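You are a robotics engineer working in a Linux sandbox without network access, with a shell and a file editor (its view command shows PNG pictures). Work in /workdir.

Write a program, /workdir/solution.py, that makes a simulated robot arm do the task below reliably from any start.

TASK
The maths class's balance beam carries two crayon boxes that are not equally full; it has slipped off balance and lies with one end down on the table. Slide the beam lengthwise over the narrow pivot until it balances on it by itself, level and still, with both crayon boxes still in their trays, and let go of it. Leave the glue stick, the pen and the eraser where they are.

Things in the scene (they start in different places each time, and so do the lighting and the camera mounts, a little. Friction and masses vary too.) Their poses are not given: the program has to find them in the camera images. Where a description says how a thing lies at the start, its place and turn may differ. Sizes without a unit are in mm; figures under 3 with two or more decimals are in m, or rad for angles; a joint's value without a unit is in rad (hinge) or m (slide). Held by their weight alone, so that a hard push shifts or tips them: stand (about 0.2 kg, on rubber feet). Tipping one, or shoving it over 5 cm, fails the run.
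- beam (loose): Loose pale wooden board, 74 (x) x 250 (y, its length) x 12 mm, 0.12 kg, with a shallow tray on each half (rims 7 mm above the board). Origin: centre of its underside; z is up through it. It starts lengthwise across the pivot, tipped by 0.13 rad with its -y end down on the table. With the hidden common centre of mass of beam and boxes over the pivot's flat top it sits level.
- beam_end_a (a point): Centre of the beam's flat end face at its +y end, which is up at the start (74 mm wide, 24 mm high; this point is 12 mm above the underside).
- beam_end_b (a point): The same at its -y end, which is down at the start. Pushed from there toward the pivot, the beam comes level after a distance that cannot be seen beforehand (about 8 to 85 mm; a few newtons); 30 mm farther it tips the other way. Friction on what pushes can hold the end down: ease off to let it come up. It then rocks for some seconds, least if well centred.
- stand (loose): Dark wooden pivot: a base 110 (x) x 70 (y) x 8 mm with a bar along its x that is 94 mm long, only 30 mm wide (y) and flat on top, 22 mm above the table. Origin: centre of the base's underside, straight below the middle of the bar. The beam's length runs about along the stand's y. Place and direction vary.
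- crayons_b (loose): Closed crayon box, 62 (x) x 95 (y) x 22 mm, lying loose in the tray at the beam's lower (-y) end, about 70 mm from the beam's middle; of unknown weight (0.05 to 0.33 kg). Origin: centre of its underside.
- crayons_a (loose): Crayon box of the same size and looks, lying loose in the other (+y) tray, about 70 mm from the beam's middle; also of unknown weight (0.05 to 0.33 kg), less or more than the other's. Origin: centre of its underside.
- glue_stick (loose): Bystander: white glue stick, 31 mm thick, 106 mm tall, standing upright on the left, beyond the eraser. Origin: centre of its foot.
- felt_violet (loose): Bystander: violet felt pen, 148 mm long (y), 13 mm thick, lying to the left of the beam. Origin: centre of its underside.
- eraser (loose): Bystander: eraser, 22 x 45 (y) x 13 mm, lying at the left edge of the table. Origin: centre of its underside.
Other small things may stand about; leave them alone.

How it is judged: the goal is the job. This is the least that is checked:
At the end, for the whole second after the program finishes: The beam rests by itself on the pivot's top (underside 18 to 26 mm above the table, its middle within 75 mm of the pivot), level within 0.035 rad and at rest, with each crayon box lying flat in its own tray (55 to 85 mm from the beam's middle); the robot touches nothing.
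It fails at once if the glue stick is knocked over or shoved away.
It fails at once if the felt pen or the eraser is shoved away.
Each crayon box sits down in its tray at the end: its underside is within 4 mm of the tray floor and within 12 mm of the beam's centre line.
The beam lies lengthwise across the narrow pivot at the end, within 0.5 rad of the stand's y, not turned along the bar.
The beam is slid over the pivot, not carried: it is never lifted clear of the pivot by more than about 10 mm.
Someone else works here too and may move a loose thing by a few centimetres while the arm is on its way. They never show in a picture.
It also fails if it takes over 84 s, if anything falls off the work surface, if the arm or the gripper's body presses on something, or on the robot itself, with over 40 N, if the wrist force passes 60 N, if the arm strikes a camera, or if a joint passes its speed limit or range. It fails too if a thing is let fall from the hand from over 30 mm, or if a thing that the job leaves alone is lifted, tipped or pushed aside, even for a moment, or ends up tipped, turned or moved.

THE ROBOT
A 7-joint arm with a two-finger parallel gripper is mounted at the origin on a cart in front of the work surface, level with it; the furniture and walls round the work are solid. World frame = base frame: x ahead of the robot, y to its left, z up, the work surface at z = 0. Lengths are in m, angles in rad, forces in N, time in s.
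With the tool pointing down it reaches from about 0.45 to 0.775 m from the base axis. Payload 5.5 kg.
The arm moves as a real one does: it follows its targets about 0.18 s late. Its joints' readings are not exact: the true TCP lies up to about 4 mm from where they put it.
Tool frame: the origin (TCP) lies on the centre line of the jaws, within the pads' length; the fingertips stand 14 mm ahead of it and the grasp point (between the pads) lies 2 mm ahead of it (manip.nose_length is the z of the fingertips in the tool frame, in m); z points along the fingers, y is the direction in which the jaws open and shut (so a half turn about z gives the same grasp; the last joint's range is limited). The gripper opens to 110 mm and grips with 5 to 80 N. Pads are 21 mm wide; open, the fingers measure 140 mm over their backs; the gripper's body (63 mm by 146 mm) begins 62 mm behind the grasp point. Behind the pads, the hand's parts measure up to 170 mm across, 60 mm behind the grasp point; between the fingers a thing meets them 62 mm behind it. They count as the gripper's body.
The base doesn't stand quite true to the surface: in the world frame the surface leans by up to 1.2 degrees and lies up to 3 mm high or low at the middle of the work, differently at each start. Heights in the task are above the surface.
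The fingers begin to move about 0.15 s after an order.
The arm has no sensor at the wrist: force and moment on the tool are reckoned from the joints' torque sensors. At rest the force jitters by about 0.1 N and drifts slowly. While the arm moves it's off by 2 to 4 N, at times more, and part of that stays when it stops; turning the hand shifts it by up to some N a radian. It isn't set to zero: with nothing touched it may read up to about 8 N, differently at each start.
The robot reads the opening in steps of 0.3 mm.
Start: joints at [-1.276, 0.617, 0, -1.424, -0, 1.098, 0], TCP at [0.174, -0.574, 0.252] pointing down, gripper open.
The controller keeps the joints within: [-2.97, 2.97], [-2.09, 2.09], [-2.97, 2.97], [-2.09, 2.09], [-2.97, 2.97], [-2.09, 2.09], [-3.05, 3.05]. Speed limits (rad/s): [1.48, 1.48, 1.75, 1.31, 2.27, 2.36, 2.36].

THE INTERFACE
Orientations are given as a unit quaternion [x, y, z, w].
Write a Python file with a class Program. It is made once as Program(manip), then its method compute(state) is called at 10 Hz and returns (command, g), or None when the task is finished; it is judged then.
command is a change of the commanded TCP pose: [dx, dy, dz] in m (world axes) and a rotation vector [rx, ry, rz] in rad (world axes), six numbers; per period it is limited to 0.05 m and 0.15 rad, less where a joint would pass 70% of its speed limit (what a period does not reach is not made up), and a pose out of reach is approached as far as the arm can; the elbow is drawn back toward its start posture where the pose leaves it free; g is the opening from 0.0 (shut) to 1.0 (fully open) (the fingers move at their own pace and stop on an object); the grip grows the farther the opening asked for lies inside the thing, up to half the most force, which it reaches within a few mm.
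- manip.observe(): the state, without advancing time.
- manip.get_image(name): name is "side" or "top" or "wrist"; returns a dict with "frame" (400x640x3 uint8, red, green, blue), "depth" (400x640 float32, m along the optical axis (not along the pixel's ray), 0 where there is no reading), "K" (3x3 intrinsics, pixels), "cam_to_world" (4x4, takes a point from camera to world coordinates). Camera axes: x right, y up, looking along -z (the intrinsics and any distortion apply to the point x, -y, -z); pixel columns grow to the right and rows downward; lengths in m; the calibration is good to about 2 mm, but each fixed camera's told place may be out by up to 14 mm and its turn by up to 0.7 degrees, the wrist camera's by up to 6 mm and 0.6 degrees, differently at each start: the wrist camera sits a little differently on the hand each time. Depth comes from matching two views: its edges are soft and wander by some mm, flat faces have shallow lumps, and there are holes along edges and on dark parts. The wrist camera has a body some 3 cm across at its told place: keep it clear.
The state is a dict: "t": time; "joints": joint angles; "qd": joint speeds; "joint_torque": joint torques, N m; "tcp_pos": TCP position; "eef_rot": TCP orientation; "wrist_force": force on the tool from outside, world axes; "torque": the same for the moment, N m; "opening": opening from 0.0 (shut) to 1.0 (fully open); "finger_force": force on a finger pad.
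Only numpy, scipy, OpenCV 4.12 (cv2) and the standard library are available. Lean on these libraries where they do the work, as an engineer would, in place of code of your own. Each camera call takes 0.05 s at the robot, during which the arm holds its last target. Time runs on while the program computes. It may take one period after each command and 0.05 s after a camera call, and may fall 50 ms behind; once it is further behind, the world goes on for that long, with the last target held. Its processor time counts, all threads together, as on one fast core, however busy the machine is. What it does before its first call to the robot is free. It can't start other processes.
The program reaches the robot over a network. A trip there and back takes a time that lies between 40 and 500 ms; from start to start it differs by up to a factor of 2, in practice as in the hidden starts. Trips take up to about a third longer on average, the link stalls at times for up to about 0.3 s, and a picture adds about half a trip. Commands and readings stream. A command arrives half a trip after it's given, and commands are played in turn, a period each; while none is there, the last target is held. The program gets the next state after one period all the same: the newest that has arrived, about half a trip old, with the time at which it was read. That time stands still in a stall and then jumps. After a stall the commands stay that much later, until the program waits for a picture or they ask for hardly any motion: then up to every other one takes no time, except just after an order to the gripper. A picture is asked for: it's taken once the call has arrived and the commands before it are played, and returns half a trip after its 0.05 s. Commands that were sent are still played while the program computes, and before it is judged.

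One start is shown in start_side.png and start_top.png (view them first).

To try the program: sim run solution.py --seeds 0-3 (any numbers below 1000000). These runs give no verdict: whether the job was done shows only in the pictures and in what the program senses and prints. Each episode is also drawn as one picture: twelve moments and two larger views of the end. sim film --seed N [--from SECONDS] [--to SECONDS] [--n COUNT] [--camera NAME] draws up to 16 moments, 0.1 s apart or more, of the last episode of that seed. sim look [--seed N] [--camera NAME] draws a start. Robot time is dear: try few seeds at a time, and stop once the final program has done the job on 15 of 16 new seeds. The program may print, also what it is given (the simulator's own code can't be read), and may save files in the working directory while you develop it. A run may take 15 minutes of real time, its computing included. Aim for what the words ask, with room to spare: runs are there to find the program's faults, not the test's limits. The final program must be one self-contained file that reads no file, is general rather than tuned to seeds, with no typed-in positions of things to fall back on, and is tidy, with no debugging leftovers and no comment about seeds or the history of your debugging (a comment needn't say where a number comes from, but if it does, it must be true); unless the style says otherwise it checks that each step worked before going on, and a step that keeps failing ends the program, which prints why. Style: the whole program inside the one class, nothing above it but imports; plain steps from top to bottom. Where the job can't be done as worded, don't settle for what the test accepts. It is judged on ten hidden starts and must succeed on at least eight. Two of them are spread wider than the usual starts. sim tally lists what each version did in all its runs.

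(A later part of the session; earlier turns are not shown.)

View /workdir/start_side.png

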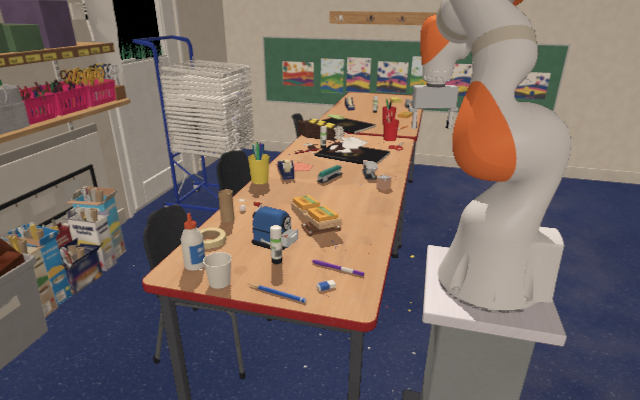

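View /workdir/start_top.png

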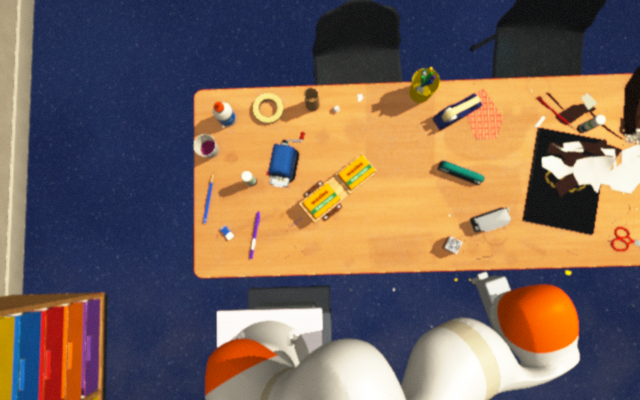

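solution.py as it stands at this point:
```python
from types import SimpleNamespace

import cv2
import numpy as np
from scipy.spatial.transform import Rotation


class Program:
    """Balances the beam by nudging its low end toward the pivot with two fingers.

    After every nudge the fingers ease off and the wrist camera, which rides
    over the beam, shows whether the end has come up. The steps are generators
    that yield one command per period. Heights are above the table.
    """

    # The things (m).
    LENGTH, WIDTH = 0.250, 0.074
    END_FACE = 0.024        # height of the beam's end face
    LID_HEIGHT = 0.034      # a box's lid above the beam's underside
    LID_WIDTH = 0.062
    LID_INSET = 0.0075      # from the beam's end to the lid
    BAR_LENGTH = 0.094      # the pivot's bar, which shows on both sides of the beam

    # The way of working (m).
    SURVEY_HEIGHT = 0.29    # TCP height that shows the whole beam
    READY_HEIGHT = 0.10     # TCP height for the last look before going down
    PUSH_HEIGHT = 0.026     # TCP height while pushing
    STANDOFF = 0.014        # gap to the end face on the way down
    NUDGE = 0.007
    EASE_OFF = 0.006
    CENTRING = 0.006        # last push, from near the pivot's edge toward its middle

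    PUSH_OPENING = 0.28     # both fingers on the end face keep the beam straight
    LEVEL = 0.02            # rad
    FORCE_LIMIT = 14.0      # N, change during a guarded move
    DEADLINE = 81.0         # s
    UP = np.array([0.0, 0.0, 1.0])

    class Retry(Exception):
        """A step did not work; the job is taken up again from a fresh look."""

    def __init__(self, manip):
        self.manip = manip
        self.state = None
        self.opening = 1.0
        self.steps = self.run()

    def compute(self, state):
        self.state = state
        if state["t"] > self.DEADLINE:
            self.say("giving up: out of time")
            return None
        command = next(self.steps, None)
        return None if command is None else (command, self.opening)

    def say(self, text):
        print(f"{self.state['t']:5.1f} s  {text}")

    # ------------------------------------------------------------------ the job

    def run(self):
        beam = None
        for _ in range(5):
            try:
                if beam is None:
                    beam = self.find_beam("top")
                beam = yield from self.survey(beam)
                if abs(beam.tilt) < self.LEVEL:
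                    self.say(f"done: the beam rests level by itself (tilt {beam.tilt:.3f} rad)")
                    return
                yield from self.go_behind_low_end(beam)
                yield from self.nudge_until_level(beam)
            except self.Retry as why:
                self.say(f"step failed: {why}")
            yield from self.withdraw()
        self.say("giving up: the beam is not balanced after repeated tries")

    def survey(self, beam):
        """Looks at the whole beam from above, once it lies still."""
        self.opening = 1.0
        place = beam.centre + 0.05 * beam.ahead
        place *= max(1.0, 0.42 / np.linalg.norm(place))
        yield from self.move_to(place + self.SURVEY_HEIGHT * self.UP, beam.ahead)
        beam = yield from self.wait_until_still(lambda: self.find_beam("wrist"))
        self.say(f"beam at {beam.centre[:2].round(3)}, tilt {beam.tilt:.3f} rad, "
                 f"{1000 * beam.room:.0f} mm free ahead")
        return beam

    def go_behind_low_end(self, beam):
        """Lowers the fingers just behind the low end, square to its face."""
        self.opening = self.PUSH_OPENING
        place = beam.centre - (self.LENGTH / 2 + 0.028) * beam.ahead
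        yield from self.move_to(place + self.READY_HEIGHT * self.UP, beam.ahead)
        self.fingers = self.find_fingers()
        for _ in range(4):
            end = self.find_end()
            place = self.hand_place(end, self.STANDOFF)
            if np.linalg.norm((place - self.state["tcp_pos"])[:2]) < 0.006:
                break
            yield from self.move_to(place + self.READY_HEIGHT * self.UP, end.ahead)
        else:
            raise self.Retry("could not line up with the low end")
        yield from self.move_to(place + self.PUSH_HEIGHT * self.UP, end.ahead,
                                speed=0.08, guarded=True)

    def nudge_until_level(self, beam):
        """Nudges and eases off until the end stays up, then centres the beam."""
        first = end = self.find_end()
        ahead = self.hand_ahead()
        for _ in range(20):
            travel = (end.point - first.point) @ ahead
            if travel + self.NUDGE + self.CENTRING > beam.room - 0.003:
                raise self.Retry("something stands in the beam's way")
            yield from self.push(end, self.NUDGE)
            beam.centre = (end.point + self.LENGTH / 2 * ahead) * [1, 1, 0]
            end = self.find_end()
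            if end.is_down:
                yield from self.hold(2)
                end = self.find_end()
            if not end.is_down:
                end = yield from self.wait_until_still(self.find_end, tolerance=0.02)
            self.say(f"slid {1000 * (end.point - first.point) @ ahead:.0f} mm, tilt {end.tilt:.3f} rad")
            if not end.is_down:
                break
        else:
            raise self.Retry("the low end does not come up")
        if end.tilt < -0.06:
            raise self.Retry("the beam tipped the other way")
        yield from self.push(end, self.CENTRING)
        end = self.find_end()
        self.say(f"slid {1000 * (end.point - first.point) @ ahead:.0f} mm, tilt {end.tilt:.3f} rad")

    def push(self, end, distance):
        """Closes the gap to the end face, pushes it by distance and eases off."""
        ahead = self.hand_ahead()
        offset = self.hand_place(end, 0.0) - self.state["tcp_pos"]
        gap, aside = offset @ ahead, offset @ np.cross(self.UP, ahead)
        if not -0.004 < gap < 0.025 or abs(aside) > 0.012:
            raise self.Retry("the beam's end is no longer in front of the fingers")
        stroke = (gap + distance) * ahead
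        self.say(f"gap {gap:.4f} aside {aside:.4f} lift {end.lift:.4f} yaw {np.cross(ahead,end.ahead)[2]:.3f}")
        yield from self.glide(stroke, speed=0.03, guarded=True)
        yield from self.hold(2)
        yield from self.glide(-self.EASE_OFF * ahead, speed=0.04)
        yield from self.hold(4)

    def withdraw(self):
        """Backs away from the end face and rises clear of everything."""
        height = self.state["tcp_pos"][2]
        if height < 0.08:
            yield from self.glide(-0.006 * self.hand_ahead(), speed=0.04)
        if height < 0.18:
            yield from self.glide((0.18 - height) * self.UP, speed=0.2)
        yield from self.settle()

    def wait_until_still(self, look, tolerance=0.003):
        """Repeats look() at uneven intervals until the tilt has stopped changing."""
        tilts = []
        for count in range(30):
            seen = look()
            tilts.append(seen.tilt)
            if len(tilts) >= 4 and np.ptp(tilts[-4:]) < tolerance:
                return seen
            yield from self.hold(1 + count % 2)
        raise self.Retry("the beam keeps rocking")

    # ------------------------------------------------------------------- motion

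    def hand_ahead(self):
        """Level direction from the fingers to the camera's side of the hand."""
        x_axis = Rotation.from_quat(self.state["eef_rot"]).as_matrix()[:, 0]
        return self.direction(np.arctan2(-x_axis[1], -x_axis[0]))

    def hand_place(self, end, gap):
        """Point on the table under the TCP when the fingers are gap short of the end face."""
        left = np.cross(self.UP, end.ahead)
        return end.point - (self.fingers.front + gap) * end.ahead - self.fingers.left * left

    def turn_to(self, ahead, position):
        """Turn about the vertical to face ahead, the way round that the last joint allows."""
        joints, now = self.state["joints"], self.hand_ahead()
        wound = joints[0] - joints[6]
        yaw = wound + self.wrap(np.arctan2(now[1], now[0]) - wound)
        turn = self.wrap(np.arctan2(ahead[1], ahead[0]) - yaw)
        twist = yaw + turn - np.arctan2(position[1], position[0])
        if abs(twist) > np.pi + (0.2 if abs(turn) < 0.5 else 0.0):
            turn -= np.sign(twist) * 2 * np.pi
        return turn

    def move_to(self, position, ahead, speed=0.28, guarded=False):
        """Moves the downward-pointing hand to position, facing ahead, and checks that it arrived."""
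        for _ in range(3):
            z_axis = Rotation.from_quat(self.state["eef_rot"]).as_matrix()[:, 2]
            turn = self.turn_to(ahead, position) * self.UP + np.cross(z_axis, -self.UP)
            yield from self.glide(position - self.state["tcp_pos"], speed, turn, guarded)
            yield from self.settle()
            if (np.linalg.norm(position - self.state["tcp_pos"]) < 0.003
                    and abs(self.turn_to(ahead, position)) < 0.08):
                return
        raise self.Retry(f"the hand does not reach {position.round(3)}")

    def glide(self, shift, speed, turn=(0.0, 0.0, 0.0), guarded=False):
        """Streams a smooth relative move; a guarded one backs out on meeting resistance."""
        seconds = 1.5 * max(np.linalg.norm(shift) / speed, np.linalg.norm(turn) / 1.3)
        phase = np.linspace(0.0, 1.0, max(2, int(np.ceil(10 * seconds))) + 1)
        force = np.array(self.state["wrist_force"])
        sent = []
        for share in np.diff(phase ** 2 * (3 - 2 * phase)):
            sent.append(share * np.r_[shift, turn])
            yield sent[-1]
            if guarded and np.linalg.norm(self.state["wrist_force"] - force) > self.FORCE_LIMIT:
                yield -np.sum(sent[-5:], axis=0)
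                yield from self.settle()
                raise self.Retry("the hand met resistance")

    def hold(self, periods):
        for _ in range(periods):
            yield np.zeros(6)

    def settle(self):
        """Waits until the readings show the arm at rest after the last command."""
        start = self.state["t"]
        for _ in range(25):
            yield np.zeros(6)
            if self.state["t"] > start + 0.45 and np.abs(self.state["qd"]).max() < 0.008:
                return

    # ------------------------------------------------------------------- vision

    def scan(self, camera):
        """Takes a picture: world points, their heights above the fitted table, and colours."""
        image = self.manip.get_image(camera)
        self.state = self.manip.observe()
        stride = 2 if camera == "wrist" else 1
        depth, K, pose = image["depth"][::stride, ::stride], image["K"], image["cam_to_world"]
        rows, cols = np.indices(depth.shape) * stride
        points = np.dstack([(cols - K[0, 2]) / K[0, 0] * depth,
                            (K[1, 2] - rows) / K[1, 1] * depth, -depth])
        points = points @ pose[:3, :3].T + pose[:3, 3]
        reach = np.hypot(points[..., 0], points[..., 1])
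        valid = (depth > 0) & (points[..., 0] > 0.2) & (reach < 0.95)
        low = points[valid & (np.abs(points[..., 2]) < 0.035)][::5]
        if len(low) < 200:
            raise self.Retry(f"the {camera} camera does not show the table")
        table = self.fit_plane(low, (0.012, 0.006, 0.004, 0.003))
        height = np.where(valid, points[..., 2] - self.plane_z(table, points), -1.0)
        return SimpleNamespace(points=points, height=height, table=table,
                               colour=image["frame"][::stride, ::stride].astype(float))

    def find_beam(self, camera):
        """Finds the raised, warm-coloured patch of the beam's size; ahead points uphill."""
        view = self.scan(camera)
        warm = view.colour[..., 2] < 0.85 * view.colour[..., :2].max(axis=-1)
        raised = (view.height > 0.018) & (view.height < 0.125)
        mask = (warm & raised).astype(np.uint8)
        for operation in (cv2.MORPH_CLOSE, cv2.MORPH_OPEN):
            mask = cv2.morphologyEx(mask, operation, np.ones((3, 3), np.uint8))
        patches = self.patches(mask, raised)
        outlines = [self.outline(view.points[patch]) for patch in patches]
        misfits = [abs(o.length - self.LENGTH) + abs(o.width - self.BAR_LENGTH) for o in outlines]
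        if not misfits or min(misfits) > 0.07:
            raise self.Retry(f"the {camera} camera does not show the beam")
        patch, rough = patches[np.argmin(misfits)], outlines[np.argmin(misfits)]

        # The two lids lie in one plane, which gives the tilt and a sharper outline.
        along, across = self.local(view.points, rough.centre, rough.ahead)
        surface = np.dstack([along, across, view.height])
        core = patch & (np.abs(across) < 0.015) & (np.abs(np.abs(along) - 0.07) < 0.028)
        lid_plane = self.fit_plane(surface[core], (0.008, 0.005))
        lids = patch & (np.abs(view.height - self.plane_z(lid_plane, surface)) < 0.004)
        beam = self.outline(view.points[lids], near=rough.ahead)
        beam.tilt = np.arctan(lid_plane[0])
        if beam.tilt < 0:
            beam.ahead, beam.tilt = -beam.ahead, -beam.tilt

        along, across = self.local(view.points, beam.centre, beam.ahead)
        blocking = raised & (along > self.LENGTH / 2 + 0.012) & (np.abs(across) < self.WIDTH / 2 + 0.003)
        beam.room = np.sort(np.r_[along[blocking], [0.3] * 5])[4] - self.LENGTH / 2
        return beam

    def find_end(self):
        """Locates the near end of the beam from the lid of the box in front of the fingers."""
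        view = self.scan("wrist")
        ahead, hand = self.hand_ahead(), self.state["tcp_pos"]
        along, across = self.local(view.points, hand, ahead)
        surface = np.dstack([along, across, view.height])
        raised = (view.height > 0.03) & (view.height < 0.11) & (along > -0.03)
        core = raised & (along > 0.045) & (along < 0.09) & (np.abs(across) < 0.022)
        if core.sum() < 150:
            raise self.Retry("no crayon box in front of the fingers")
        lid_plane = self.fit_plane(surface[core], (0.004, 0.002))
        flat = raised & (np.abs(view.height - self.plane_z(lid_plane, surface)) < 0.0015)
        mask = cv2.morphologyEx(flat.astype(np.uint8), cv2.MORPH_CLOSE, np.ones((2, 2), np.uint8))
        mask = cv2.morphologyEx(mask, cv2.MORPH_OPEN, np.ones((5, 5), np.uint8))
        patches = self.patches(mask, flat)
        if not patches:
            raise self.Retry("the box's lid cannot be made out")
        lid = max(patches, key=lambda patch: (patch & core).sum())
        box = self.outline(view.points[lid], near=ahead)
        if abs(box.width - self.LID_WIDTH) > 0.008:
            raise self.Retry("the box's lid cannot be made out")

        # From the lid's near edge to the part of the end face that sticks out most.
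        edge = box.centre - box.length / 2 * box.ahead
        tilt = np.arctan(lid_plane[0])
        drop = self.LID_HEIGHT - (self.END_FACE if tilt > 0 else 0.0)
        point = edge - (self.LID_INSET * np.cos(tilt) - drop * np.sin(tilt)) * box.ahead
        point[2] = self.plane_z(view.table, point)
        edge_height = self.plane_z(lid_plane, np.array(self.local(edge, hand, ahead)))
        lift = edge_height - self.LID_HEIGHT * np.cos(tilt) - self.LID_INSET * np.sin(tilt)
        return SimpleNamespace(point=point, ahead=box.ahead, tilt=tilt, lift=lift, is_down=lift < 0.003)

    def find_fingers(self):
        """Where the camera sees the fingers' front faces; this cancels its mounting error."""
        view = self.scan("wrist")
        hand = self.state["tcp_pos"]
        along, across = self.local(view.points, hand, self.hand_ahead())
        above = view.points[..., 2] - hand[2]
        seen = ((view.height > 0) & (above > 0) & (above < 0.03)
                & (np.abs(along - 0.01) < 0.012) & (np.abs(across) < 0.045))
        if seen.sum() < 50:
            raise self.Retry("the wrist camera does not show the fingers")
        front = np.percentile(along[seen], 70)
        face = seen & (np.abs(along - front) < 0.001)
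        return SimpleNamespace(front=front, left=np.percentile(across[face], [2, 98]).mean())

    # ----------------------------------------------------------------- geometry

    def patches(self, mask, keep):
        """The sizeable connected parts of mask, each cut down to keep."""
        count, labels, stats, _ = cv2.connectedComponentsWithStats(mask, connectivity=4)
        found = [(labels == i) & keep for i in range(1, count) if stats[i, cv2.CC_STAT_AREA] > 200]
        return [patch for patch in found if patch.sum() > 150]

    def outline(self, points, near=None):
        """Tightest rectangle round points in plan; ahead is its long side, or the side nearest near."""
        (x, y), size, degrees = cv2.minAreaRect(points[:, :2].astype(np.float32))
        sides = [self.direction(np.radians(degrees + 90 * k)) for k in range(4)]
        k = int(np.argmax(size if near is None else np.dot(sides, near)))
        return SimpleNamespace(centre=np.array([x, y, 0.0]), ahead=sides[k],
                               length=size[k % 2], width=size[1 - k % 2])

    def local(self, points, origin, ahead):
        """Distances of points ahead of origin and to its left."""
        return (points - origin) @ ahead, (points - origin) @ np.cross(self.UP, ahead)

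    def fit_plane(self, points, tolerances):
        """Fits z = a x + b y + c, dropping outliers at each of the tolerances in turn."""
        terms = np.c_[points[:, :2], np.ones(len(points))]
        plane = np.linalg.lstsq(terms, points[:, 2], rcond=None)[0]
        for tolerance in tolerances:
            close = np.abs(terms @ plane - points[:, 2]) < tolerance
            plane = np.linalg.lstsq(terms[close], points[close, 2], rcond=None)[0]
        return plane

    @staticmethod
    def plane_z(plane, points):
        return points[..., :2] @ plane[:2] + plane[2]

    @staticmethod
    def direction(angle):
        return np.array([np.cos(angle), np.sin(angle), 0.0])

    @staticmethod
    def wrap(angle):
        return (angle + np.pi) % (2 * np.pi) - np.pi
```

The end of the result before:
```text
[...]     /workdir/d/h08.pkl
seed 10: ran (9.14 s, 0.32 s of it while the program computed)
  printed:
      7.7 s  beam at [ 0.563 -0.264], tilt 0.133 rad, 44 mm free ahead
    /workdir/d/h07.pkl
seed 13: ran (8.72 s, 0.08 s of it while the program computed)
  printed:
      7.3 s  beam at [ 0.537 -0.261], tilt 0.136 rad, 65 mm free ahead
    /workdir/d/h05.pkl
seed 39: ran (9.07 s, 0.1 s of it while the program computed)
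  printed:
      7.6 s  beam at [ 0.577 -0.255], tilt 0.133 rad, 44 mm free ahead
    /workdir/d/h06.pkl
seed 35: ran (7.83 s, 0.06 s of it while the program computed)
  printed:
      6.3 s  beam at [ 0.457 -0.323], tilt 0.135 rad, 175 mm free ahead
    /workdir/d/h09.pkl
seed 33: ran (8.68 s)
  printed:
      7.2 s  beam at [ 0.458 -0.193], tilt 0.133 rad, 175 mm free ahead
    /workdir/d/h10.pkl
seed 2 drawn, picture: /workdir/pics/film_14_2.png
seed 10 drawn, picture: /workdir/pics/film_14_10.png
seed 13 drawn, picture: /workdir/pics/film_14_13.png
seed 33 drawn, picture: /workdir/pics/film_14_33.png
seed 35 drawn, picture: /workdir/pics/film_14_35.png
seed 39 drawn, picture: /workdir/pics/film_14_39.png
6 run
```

```bash
cd /workdir; cat > b.py <<'E'
import pickle,glob,numpy as np,cv2
from solution import Program
class M:
    def get_image(s,n): return s.im
    def observe(s): return s.im['st']
m=M();p=Program(m);ims=[]
for f in sorted(glob.glob('d/h*')):
    m.im=pickle.load(open(f,'rb'));b=p.find_beam('wrist');v=p.scan('wrist')
    al,ac=p.local(v.points,b.centre,b.ahead);h=v.height
    piv=-.125*np.cos(b.tilt)+.022/np.tan(b.tilt)
    dark=v.colour.max(-1)
    k=(h>.005)&(h<.011)&(abs(al-piv-.015)<.055)&(abs(ac)<.08)&(abs(ac)>.04)
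    o=p.outline(v.points[k],near=b.ahead)
    print(f,'piv',round(piv,4),'stand',np.round(p.local(o.centre,b.centre,b.ahead),4),round(np.cross(b.ahead,o.ahead)[2],3),round(o.length,3),round(o.width,3),k.sum())
    ob=(h>.018)&(h<.125)&(al>.137)
    for e in(0,.01,.02):
        r=[]
        for d in np.arange(0,.51,.05):
            x=al[ob]-piv;y=ac[ob]-e;X=x*np.cos(d)+y*np.sin(d);Y=-x*np.sin(d)+y*np.cos(d)
            r.append(int(1000*(np.sort(np.r_[X[abs(Y)<.041],[.3]*5])[4]+piv-.125)))
        print(e,r)
    I=np.zeros((500,400,3),'u1');x=(200-ac*1500).astype(int);y=(380-al*1500).astype(int);g=(x>=0)&(x<400)&(y>=0)&(y<500)&(h>.004)&(h<.13)
    col=cv2.applyColorMap(np.clip(h/.1*255,0,255).astype('u1'),cv2.COLORMAP_TURBO);I[y[g],x[g]]=col[g];I=cv2.dilate(I,np.ones((2,2)))
    ims.append(np.vstack([m.im['frame'][:330,120:520,::-1],I]))
cv2.imwrite('m.png',np.vstack([np.hstack(ims[:3]),np.hstack(ims[3:6])]))
E
python3 b.py
```

View /workdir/m.png

```text
d/h05.pkl piv 0.0371 stand [ 0.0553 -0.0008] -0.024 0.098 0.114 179
0 [64, 212, 212, 212, 212, 212, 212, 212, 212, 212, 212]
0.01 [212, 212, 212, 212, 212, 212, 212, 212, 212, 212, 212]
0.02 [212, 212, 212, 212, 212, 212, 212, 212, 212, 212, 212]
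d/h06.pkl piv 0.0391 stand [0.0505 0.0013] -0.004 0.098 0.109 166
0 [43, 46, 55, 63, 65, 214, 214, 214, 214, 214, 214]
0.01 [50, 61, 65, 214, 214, 214, 214, 214, 214, 214, 214]
0.02 [65, 68, 214, 214, 214, 214, 214, 214, 214, 214, 214]
d/h07.pkl piv 0.0411 stand [ 0.0601 -0.0026] -0.014 0.1 0.112 187
0 [44, 45, 46, 48, 52, 63, 68, 216, 216, 216, 216]
0.01 [48, 49, 51, 62, 65, 216, 216, 216, 216, 216, 216]
0.02 [52, 54, 63, 66, 216, 216, 216, 216, 216, 216, 216]
d/h08.pkl piv 0.0403 stand [0.0616 0.0015] -0.005 0.086 0.113 180
0 [34, 34, 40, 41, 43, 215, 215, 215, 215, 215, 215]
0.01 [43, 43, 44, 215, 215, 215, 215, 215, 215, 215, 215]
0.02 [45, 46, 215, 215, 215, 215, 215, 215, 215, 215, 215]
d/h09.pkl piv 0.0429 stand [ 0.0592 -0.0078] -0.054 0.106 0.11 157
0 [217, 217, 217, 217, 217, 217, 217, 217, 217, 217, 217]
0.01 [217, 217, 217, 217, 217, 217, 217, 217, 217, 217, 217]
0.02 [217, 217, 217, 217, 217, 217, 217, 217, 217, 217, 217]
d/h10.pkl piv 0.0401 stand [0.0617 0.0015] -0.021 0.093 0.11 197
0 [215, 215, 215, 215, 215, 215, 215, 215, 215, 215, 215]
0.01 [215, 215, 215, 215, 215, 215, 215, 215, 215, 215, 215]
0.02 [215, 215, 215, 215, 215, 215, 215, 215, 215, 215, 215]
```

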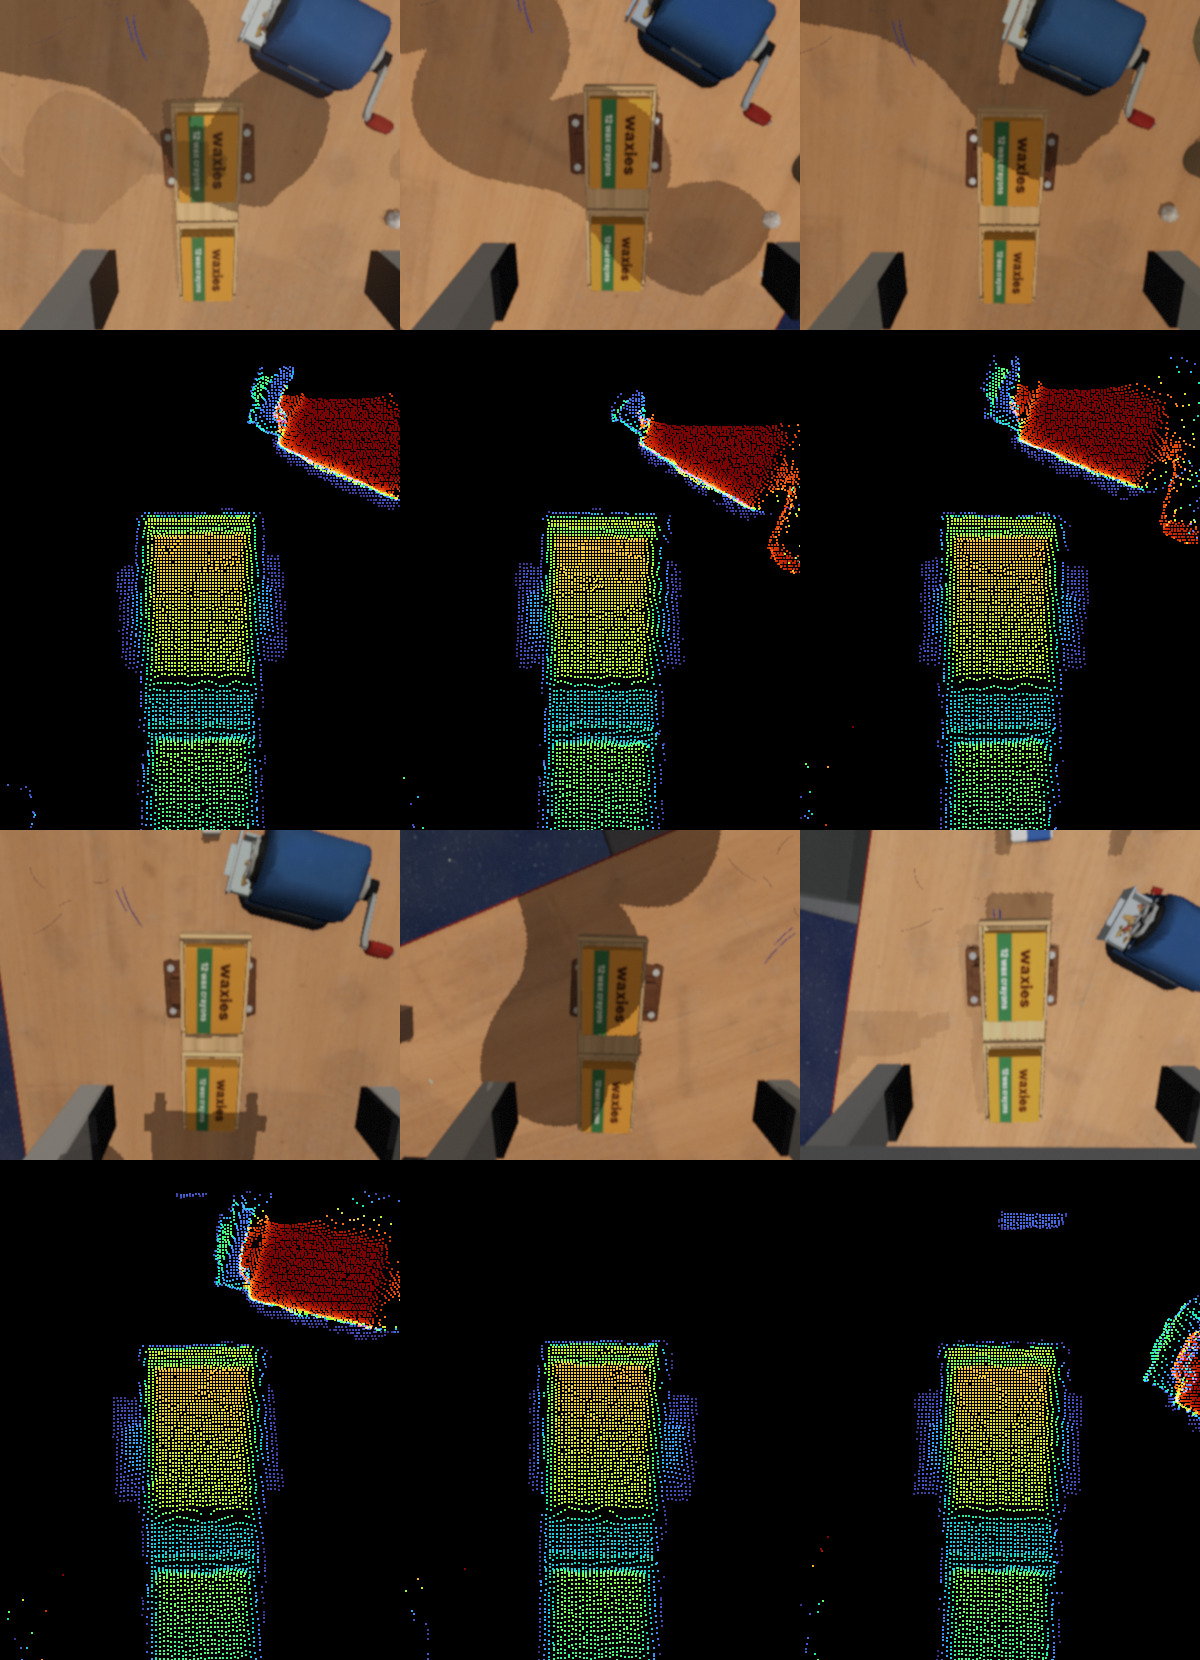

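```bash
cd /workdir; python3 - <<'E'
s=open('solution.py').read()
a=s.index('    """Balances the beam');b=s.index("    class Retry")
s=s[:a]+'''    """Balances the beam by nudging its low end toward the pivot with two fingers.

    After every nudge the fingers ease off and the wrist camera, which rides
    over the beam, shows whether the end has come up. If the far end would run
    into something, the beam is first swung a little on the pivot. The steps are
    generators that yield one command per period.
    """

    # The things (m).
    LENGTH, WIDTH = 0.250, 0.074
    END_FACE = 0.024        # height of the beam's end face
    LID_HEIGHT = 0.034      # a box's lid above the beam's underside
    LID_WIDTH = 0.062
    LID_INSET = 0.0075      # from the beam's end to the lid of a box centred in its tray
    BAR_LENGTH = 0.094      # the pivot's bar, which shows on both sides of the beam
    PIVOT_HEIGHT = 0.022
    SHORTEST_ARM = 0.068    # from the low end to the pivot's edge after the longest slide

    # The way of working (m).
    SURVEY_HEIGHT = 0.31    # TCP height that shows the whole beam and what lies ahead
    READY_HEIGHT = 0.10     # TCP height for the last look before going down
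    WORK_HEIGHT = 0.025     # TCP height at the beam's end
    STANDOFF = 0.009        # gap to the end face on the way down
    NUDGE = 0.008
    EASE_OFF = 0.006
    CENTRING = 0.006        # last push, from near the pivot's edge toward its middle
    CLEARANCE = 0.006       # kept between the far end and other things

    PUSH_OPENING = 0.28     # both fingers on the end face keep the beam straight
    MAX_SWING = 0.36        # rad
    LEVEL = 0.02            # rad
    FORCE_LIMIT = 14.0      # N, change during a guarded move
    DEADLINE = 82.0         # s
    UP = np.array([0.0, 0.0, 1.0])

'''+s[b:]
s=s.replace('''        self.opening = 1.0
        self.steps''','''        self.opening = 1.0
        self.fingers = None     # where the wrist camera sees the fingers
        self.swung = 0.0        # how far the beam has been turned on the pivot
        self.steps''')
a=s.index('    def run(self)');b=s.index("    def withdraw")
s=s[:a]+'''    def run(self):
        beam = None
        for _ in range(6):
            try:
                if beam is None:
                    beam = self.find_beam("top")
                beam = yield from self.survey(beam)
                if abs(beam.tilt) < self.LEVEL:
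                    self.say("done: the beam rests level by itself")
                    return
                turn = self.plan_swing(beam)
                if turn:
                    yield from self.swing(beam, turn)
                elif self.room_ahead(beam) < self.NUDGE + self.CLEARANCE or not beam.free_behind:
                    self.say("giving up: the beam cannot be slid without touching something else")
                    return
                else:
                    yield from self.nudge_until_level(beam)
            except self.Retry as why:
                self.say(f"step failed: {why}")
            yield from self.withdraw()
        self.say("giving up: the beam is not balanced after repeated tries")

    def survey(self, beam):
        """Looks at the whole beam from above, once it lies still."""
        self.opening = 1.0
        for _ in range(3):
            expected = beam.centre
            place = expected + 0.06 * beam.ahead
            place *= max(1.0, 0.41 / np.linalg.norm(place))
            yield from self.move_to(place + self.SURVEY_HEIGHT * self.UP, beam.ahead)
            beam = yield from self.wait_until_still(lambda: self.find_beam("wrist"), 0.003)
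            if np.linalg.norm(beam.centre - expected) < 0.04:
                self.say(f"beam at {beam.centre[:2].round(3)}, tilt {beam.tilt:.3f} rad")
                return beam
        raise self.Retry("the beam keeps moving")

    def plan_swing(self, beam):
        """The least turn that leaves room for the longest slide, or else the most room."""
        needed = self.low_arm(beam) - self.SHORTEST_ARM + self.CLEARANCE
        room = self.room_ahead(beam)
        if room >= needed:
            return 0.0
        turns = sorted(np.linspace(-self.MAX_SWING, self.MAX_SWING, 25) - self.swung, key=abs)
        rooms = [min(needed, self.room_ahead(beam, turn, margin=0.009)) for turn in turns]
        best = int(np.argmax(rooms))
        return turns[best] if rooms[best] >= min(needed, room + 0.005) else 0.0

    def swing(self, beam, turn):
        """Takes the low end by its sides and turns the beam on the pivot."""
        self.say(f"{1000 * self.room_ahead(beam):.0f} mm free ahead: turning the beam by {turn:.2f} rad")
        end = yield from self.line_up(beam)
        place = self.hand_place(end, -0.045)
        self.opening = 0.9
        yield from self.wait_for_fingers()
        yield from self.move_to(place + self.READY_HEIGHT * self.UP, end.ahead)
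        yield from self.move_to(place + self.WORK_HEIGHT * self.UP, end.ahead, 0.09, guarded=True)
        try:
            self.opening = 0.6
            yield from self.wait_for_fingers()
            if abs(0.110 * self.state["opening"] - self.WIDTH) > 0.004:
                raise self.Retry("the fingers did not close on the beam")
            rotation, hub = Rotation.from_rotvec(turn * self.UP), self.swing_hub(beam)
            target = hub + rotation.apply(place - hub)
            target[2] = self.plane_z(end.table, target) + self.WORK_HEIGHT + 0.002
            self.swung += turn
            beam.ahead = rotation.apply(beam.ahead)
            # Easing the end off the table keeps the firm grip from pressing it down.
            yield from self.glide(0.002 * self.UP, 0.02)
            yield from self.settle()
            yield from self.move_to(target, rotation.apply(end.ahead), 0.03, guarded=True)
        finally:
            self.opening = 0.9
        yield from self.wait_for_fingers()

    def line_up(self, beam):
        """Brings the hand above the low end, and checks that it is still where it was seen."""
        self.opening = self.PUSH_OPENING
        expected = beam.centre - self.LENGTH / 2 * beam.ahead
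        yield from self.move_to(expected - 0.02 * beam.ahead + self.READY_HEIGHT * self.UP, beam.ahead)
        self.fingers = self.find_fingers()
        end = self.find_end()
        if np.linalg.norm((end.point - expected)[:2]) > 0.012:
            raise self.Retry("the beam has been moved")
        return end

    def nudge_until_level(self, beam):
        """Nudges and eases off until the end stays up, then centres the beam on the pivot."""
        end = yield from self.line_up(beam)
        place = self.hand_place(end, self.STANDOFF)
        yield from self.move_to(place + self.READY_HEIGHT * self.UP, end.ahead)
        if np.linalg.norm(self.find_end().point - end.point) > 0.005:
            raise self.Retry("the beam has been moved")
        yield from self.move_to(place + self.WORK_HEIGHT * self.UP, end.ahead, 0.09, guarded=True)

        first = end = self.find_end()
        room = self.room_ahead(beam) - self.CLEARANCE
        gap, slid = self.STANDOFF - 0.003, 0.0
        for _ in range(16):
            if slid + self.NUDGE > room:
                raise self.Retry("something stands in the beam's way")
            yield from self.push(end, gap + self.NUDGE)
            gap = self.EASE_OFF
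            # A second look tells an end that lies on the table from one that is rocking.
            end = self.find_end()
            if end.is_down:
                yield from self.hold(1)
                end = self.find_end()
            beam.centre = (end.point + self.LENGTH / 2 * end.ahead) * [1, 1, 0]
            if not end.is_down:
                end = yield from self.wait_until_still(self.find_end, 0.02)
            slid = (end.point - first.point) @ first.ahead
            if not end.is_down:
                break
            if abs(self.low_arm(first) - self.low_arm(end) - slid) > 0.02:
                raise self.Retry("the stand is moving with the beam")
        else:
            raise self.Retry("the low end does not come up")
        self.say(f"the end came up after {1000 * slid:.0f} mm, tilt {end.tilt:.3f} rad")
        if end.tilt < -3 * self.LEVEL:
            raise self.Retry("the beam tipped the other way")

        # Coming level draws the end face's top edge about 2 mm farther from the fingers.
        yield from self.push(end, gap + 0.002 + np.clip(room - slid, 0.0, self.CENTRING))

    def push(self, end, stroke):
        """Checks that the end lies before the fingers, moves them ahead by stroke and eases off."""
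        ahead = self.hand_ahead()
        gap, aside = self.local(self.hand_place(end, 0.0), self.state["tcp_pos"], ahead)
        if not -0.004 < gap < 0.018 or abs(aside) > 0.012:
            raise self.Retry("the beam's end is no longer in front of the fingers")
        self.say(f"gap {gap:.4f} aside {aside:.4f} lift {end.lift:.4f} tilt {end.tilt:.3f} yaw {np.cross(ahead,end.ahead)[2]:.3f}")
        stroke = stroke * ahead + stroke * (end.table[:2] @ ahead[:2]) * self.UP
        yield from self.glide(stroke, 0.03, guarded=True)
        yield from self.hold(2)
        yield from self.glide(-self.EASE_OFF * ahead, 0.04)
        yield from self.hold(4)

'''+s[b:]
s=s.replace("def wait_until_still(self, look, tolerance=0.003)","def wait_until_still(self, look, tolerance)")
s=s.replace("self.hand_ahead(), speed=0.04)","self.hand_ahead(), 0.04)").replace("self.UP, speed=0.2)","self.UP, 0.2)")
s=s.replace('''    # ------------------------------------------------------------------- vision
''','''    def wait_for_fingers(self):
        """Waits until the fingers have followed their order and stopped."""
        start, openings = self.state["t"], []
        for _ in range(30):
            yield np.zeros(6)
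            openings.append(self.state["opening"])
            if self.state["t"] > start + 0.8 and np.ptp(openings[-4:]) < 0.004:
                return

    # ------------------------------------------------------------------- vision
''')
s=s.replace('''        patch, rough = patches[np.argmin(misfits)], outlines[np.argmin(misfits)]
''','''        patch = patches[np.argmin(misfits)]
        rough = outlines[np.argmin(misfits)]
        if rough.ahead @ self.hand_ahead() < 0:
            rough.ahead = -rough.ahead
''')
s=s.replace("        if beam.tilt < 0:\n","        if beam.tilt < -self.LEVEL:\n")
a=s.index('        blocking = raised');b=s.index("    def find_end")
s=s[:a]+'''        beam.obstacles = view.points[raised & (along > self.LENGTH / 2 + 0.012)]
        landing = (np.abs(along + self.LENGTH / 2 + 0.027) < 0.005) & (np.abs(across) < 0.031)
        beam.free_behind = (landing & (view.height > 0.012) & (view.height < 0.125)).sum() < 8
        return beam

'''+s[b:]
s=s.replace("tilt=tilt, lift=lift, is_down=lift < 0.003)","tilt=tilt, lift=lift, is_down=lift < 0.003,\n                               table=view.table)")
s=s.replace('''    def patches(self''','''    def low_arm(self, seen):
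        """Distance from the low end, lying on the table, to the pivot's near edge."""
        return self.PIVOT_HEIGHT / np.tan(max(seen.tilt, 0.1))

    def swing_hub(self, beam):
        """The beam is turned about a point just short of the pivot, so it also shifts along the bar."""
        return beam.centre + (self.low_arm(beam) - 0.035 - self.LENGTH / 2) * beam.ahead

    def room_ahead(self, beam, turn=0.0, margin=0.003):
        """How far the beam, swung by turn, can slide before its far end meets something."""
        hub = self.swing_hub(beam)
        rotation = Rotation.from_rotvec(turn * self.UP)
        centre = hub + rotation.apply(beam.centre - hub)
        along, across = self.local(beam.obstacles, centre, rotation.apply(beam.ahead))
        in_the_way = np.sort(along[np.abs(across) < self.WIDTH / 2 + margin])
        stray = 3   # this many points may be noise
        return in_the_way[stray] - self.LENGTH / 2 if len(in_the_way) > stray else np.inf

    def patches(self''')
open('solution.py','w').write(s)
E
cat > c.py <<'E'
import pickle,glob,numpy as np
from solution import Program
class M:
    def get_image(s,n): return s.im
    def observe(s): return s.im['st']
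m=M();p=Program(m)
for f in sorted(glob.glob('d/h*')):
    m.im=pickle.load(open(f,'rb'));b=p.find_beam('wrist');print(f,b.free_behind,p.room_ahead(b),p.plan_swing(b))
E
python3 c.py; sim run solution.py --seeds 2,10
```

```text
d/h05.pkl True 0.06459932145642028 0.08999999999999997
d/h06.pkl True 0.04436875771648749 0.20999999999999996
d/h07.pkl True 0.04422273167875712 0.29999999999999993
d/h08.pkl True 0.03424836582326843 0.20999999999999996
d/h09.pkl True inf 0.0
d/h10.pkl True inf 0.0
seed 2: ran (59.71 s, 0.09 s of it while the program computed)
  peaks (forces smoothed over 0.04 s; joint_speed as a share of its limit): {'wrist_N': 2.85, 'joint_speed': 0.35}
  printed:
      7.3 s  beam at [ 0.517 -0.244], tilt 0.132 rad
      7.3 s  33 mm free ahead: turning the beam by 0.24 rad
     26.8 s  beam at [ 0.518 -0.245], tilt 0.129 rad
     32.2 s  gap 0.0090 aside 0.0002 lift 0.0005 tilt 0.129 yaw 0.006
     34.4 s  gap 0.0034 aside 0.0002 lift 0.0005 tilt 0.132 yaw 0.005
     36.6 s  gap 0.0034 aside 0.0007 lift 0.0004 tilt 0.139 yaw -0.005
     38.8 s  gap 0.0033 aside 0.0009 lift 0.0005 tilt 0.145 yaw -0.004
     41.0 s  gap 0.0032 aside 0.0002 lift 0.0005 tilt 0.154 yaw 0.007
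     43.1 s  gap 0.0035 aside 0.0006 lift 0.0007 tilt 0.162 yaw 0.001
     45.3 s  gap 0.0029 aside 0.0005 lift 0.0007 tilt 0.170 yaw 0.006
     50.7 s  the end came up after 52 mm, tilt 0.006 rad
     50.7 s  gap 0.0051 aside 0.0002 lift 0.0218 tilt 0.006 yaw 0.001
     58.4 s  beam at [ 0.505 -0.187], tilt -0.000 rad
     58.4 s  done: the beam rests level by itself
seed 10: ran (54.58 s, 0.17 s of it while the program computed)
  peaks (forces smoothed over 0.04 s; joint_speed as a share of its limit): {'wrist_N': 4.96, 'joint_speed': 0.45}
  printed:
      7.5 s  beam at [ 0.563 -0.263], tilt 0.132 rad
      7.5 s  43 mm free ahead: turning the beam by 0.30 rad
     26.5 s  beam at [ 0.564 -0.266], tilt 0.124 rad
     31.7 s  gap 0.0080 aside 0.0004 lift 0.0011 tilt 0.126 yaw -0.002
     33.9 s  gap 0.0033 aside 0.0009 lift 0.0011 tilt 0.128 yaw -0.001
     36.0 s  gap 0.0033 aside 0.0011 lift 0.0012 tilt 0.134 yaw -0.001
     38.1 s  gap 0.0033 aside 0.0007 lift 0.0013 tilt 0.139 yaw 0.008
     40.2 s  gap 0.0036 aside 0.0008 lift 0.0016 tilt 0.146 yaw 0.009
     42.3 s  gap 0.0032 aside 0.0014 lift 0.0015 tilt 0.156 yaw 0.004
     46.7 s  the end came up after 45 mm, tilt 0.000 rad
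     46.7 s  gap 0.0053 aside -0.0006 lift 0.0226 tilt 0.000 yaw 0.009
     53.2 s  beam at [ 0.539 -0.217], tilt -0.001 rad
     53.2 s  done: the beam rests level by itself
seed 2 drawn, picture: /workdir/pics/film_16_2.png
seed 10 drawn, picture: /workdir/pics/film_16_10.png
2 run
```

View /workdir/pics/film_16_2.png

View /workdir/pics/film_16_10.png

```bash
cd /workdir; sim film --seed 10 --from 12 --to 27 --n 12 --camera wrist
```

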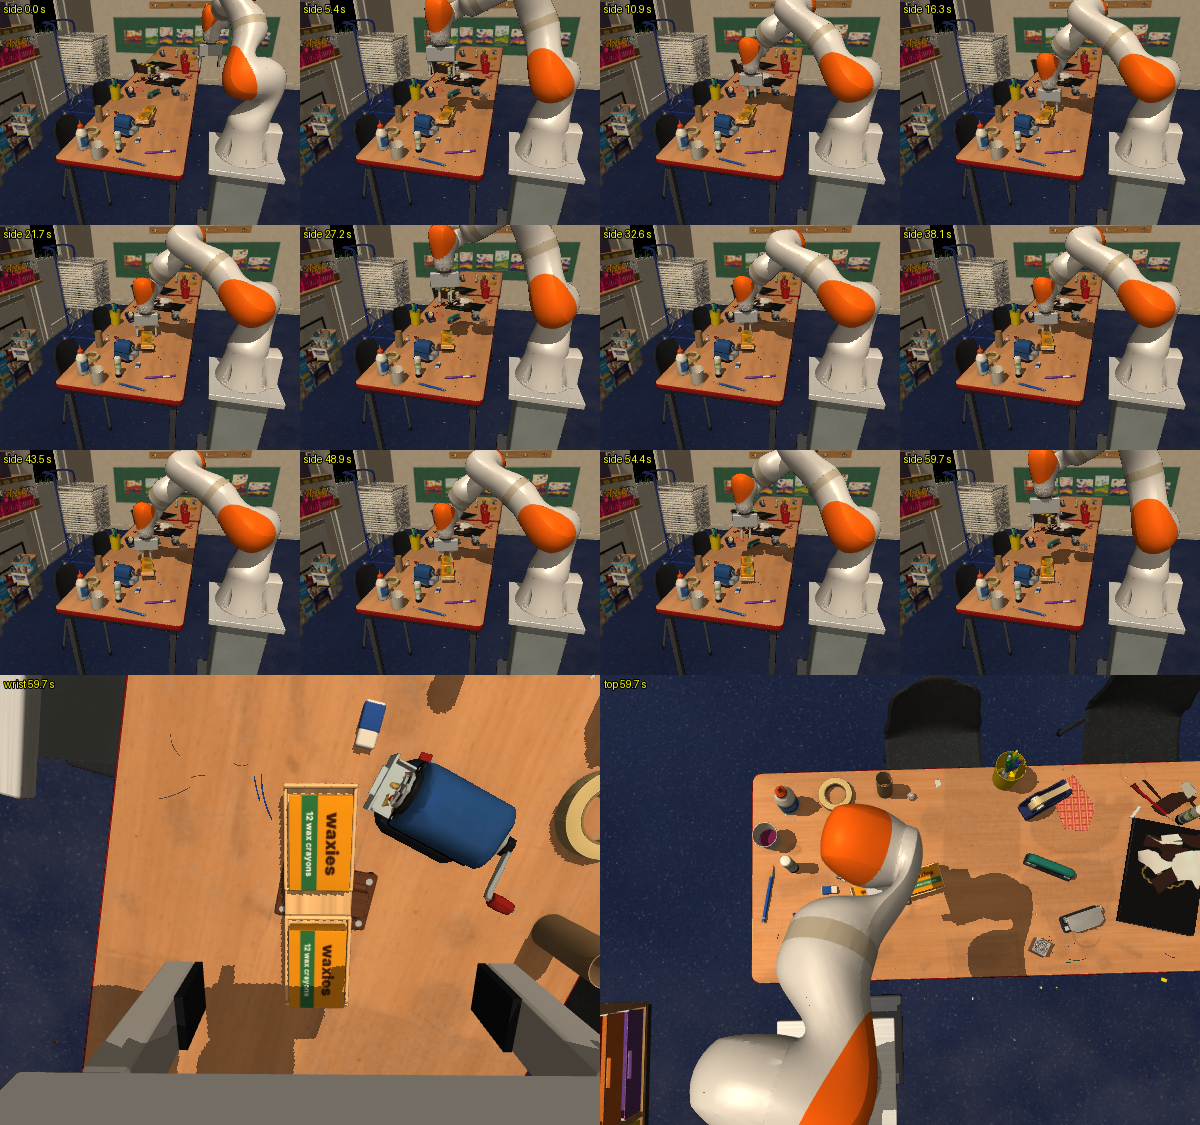

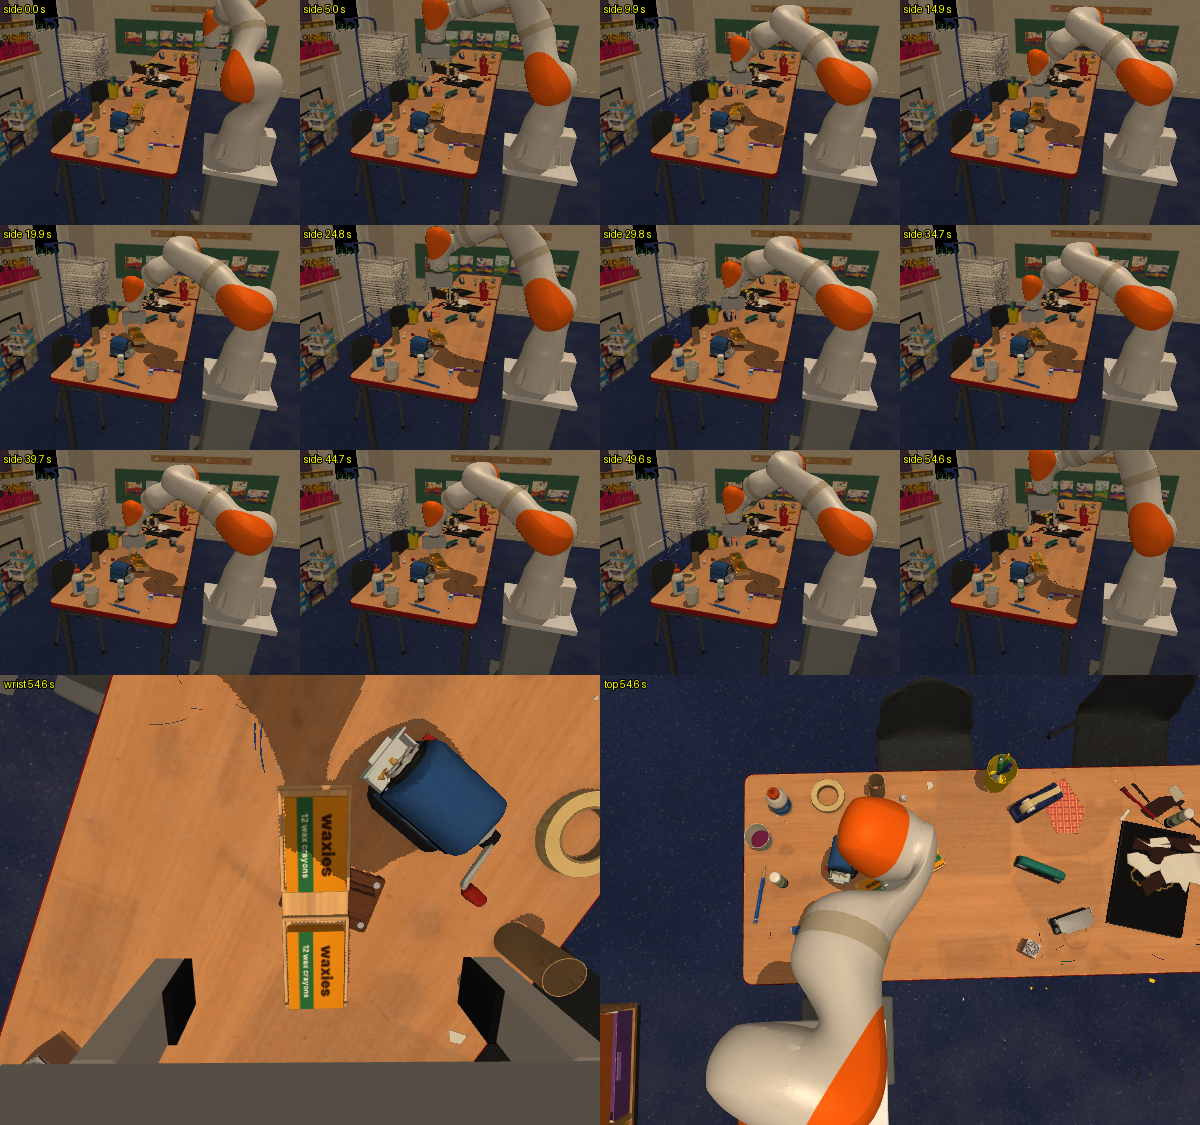

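```text
picture: /workdir/pics/part_0_10.png
```

View /workdir/pics/part_0_10.png

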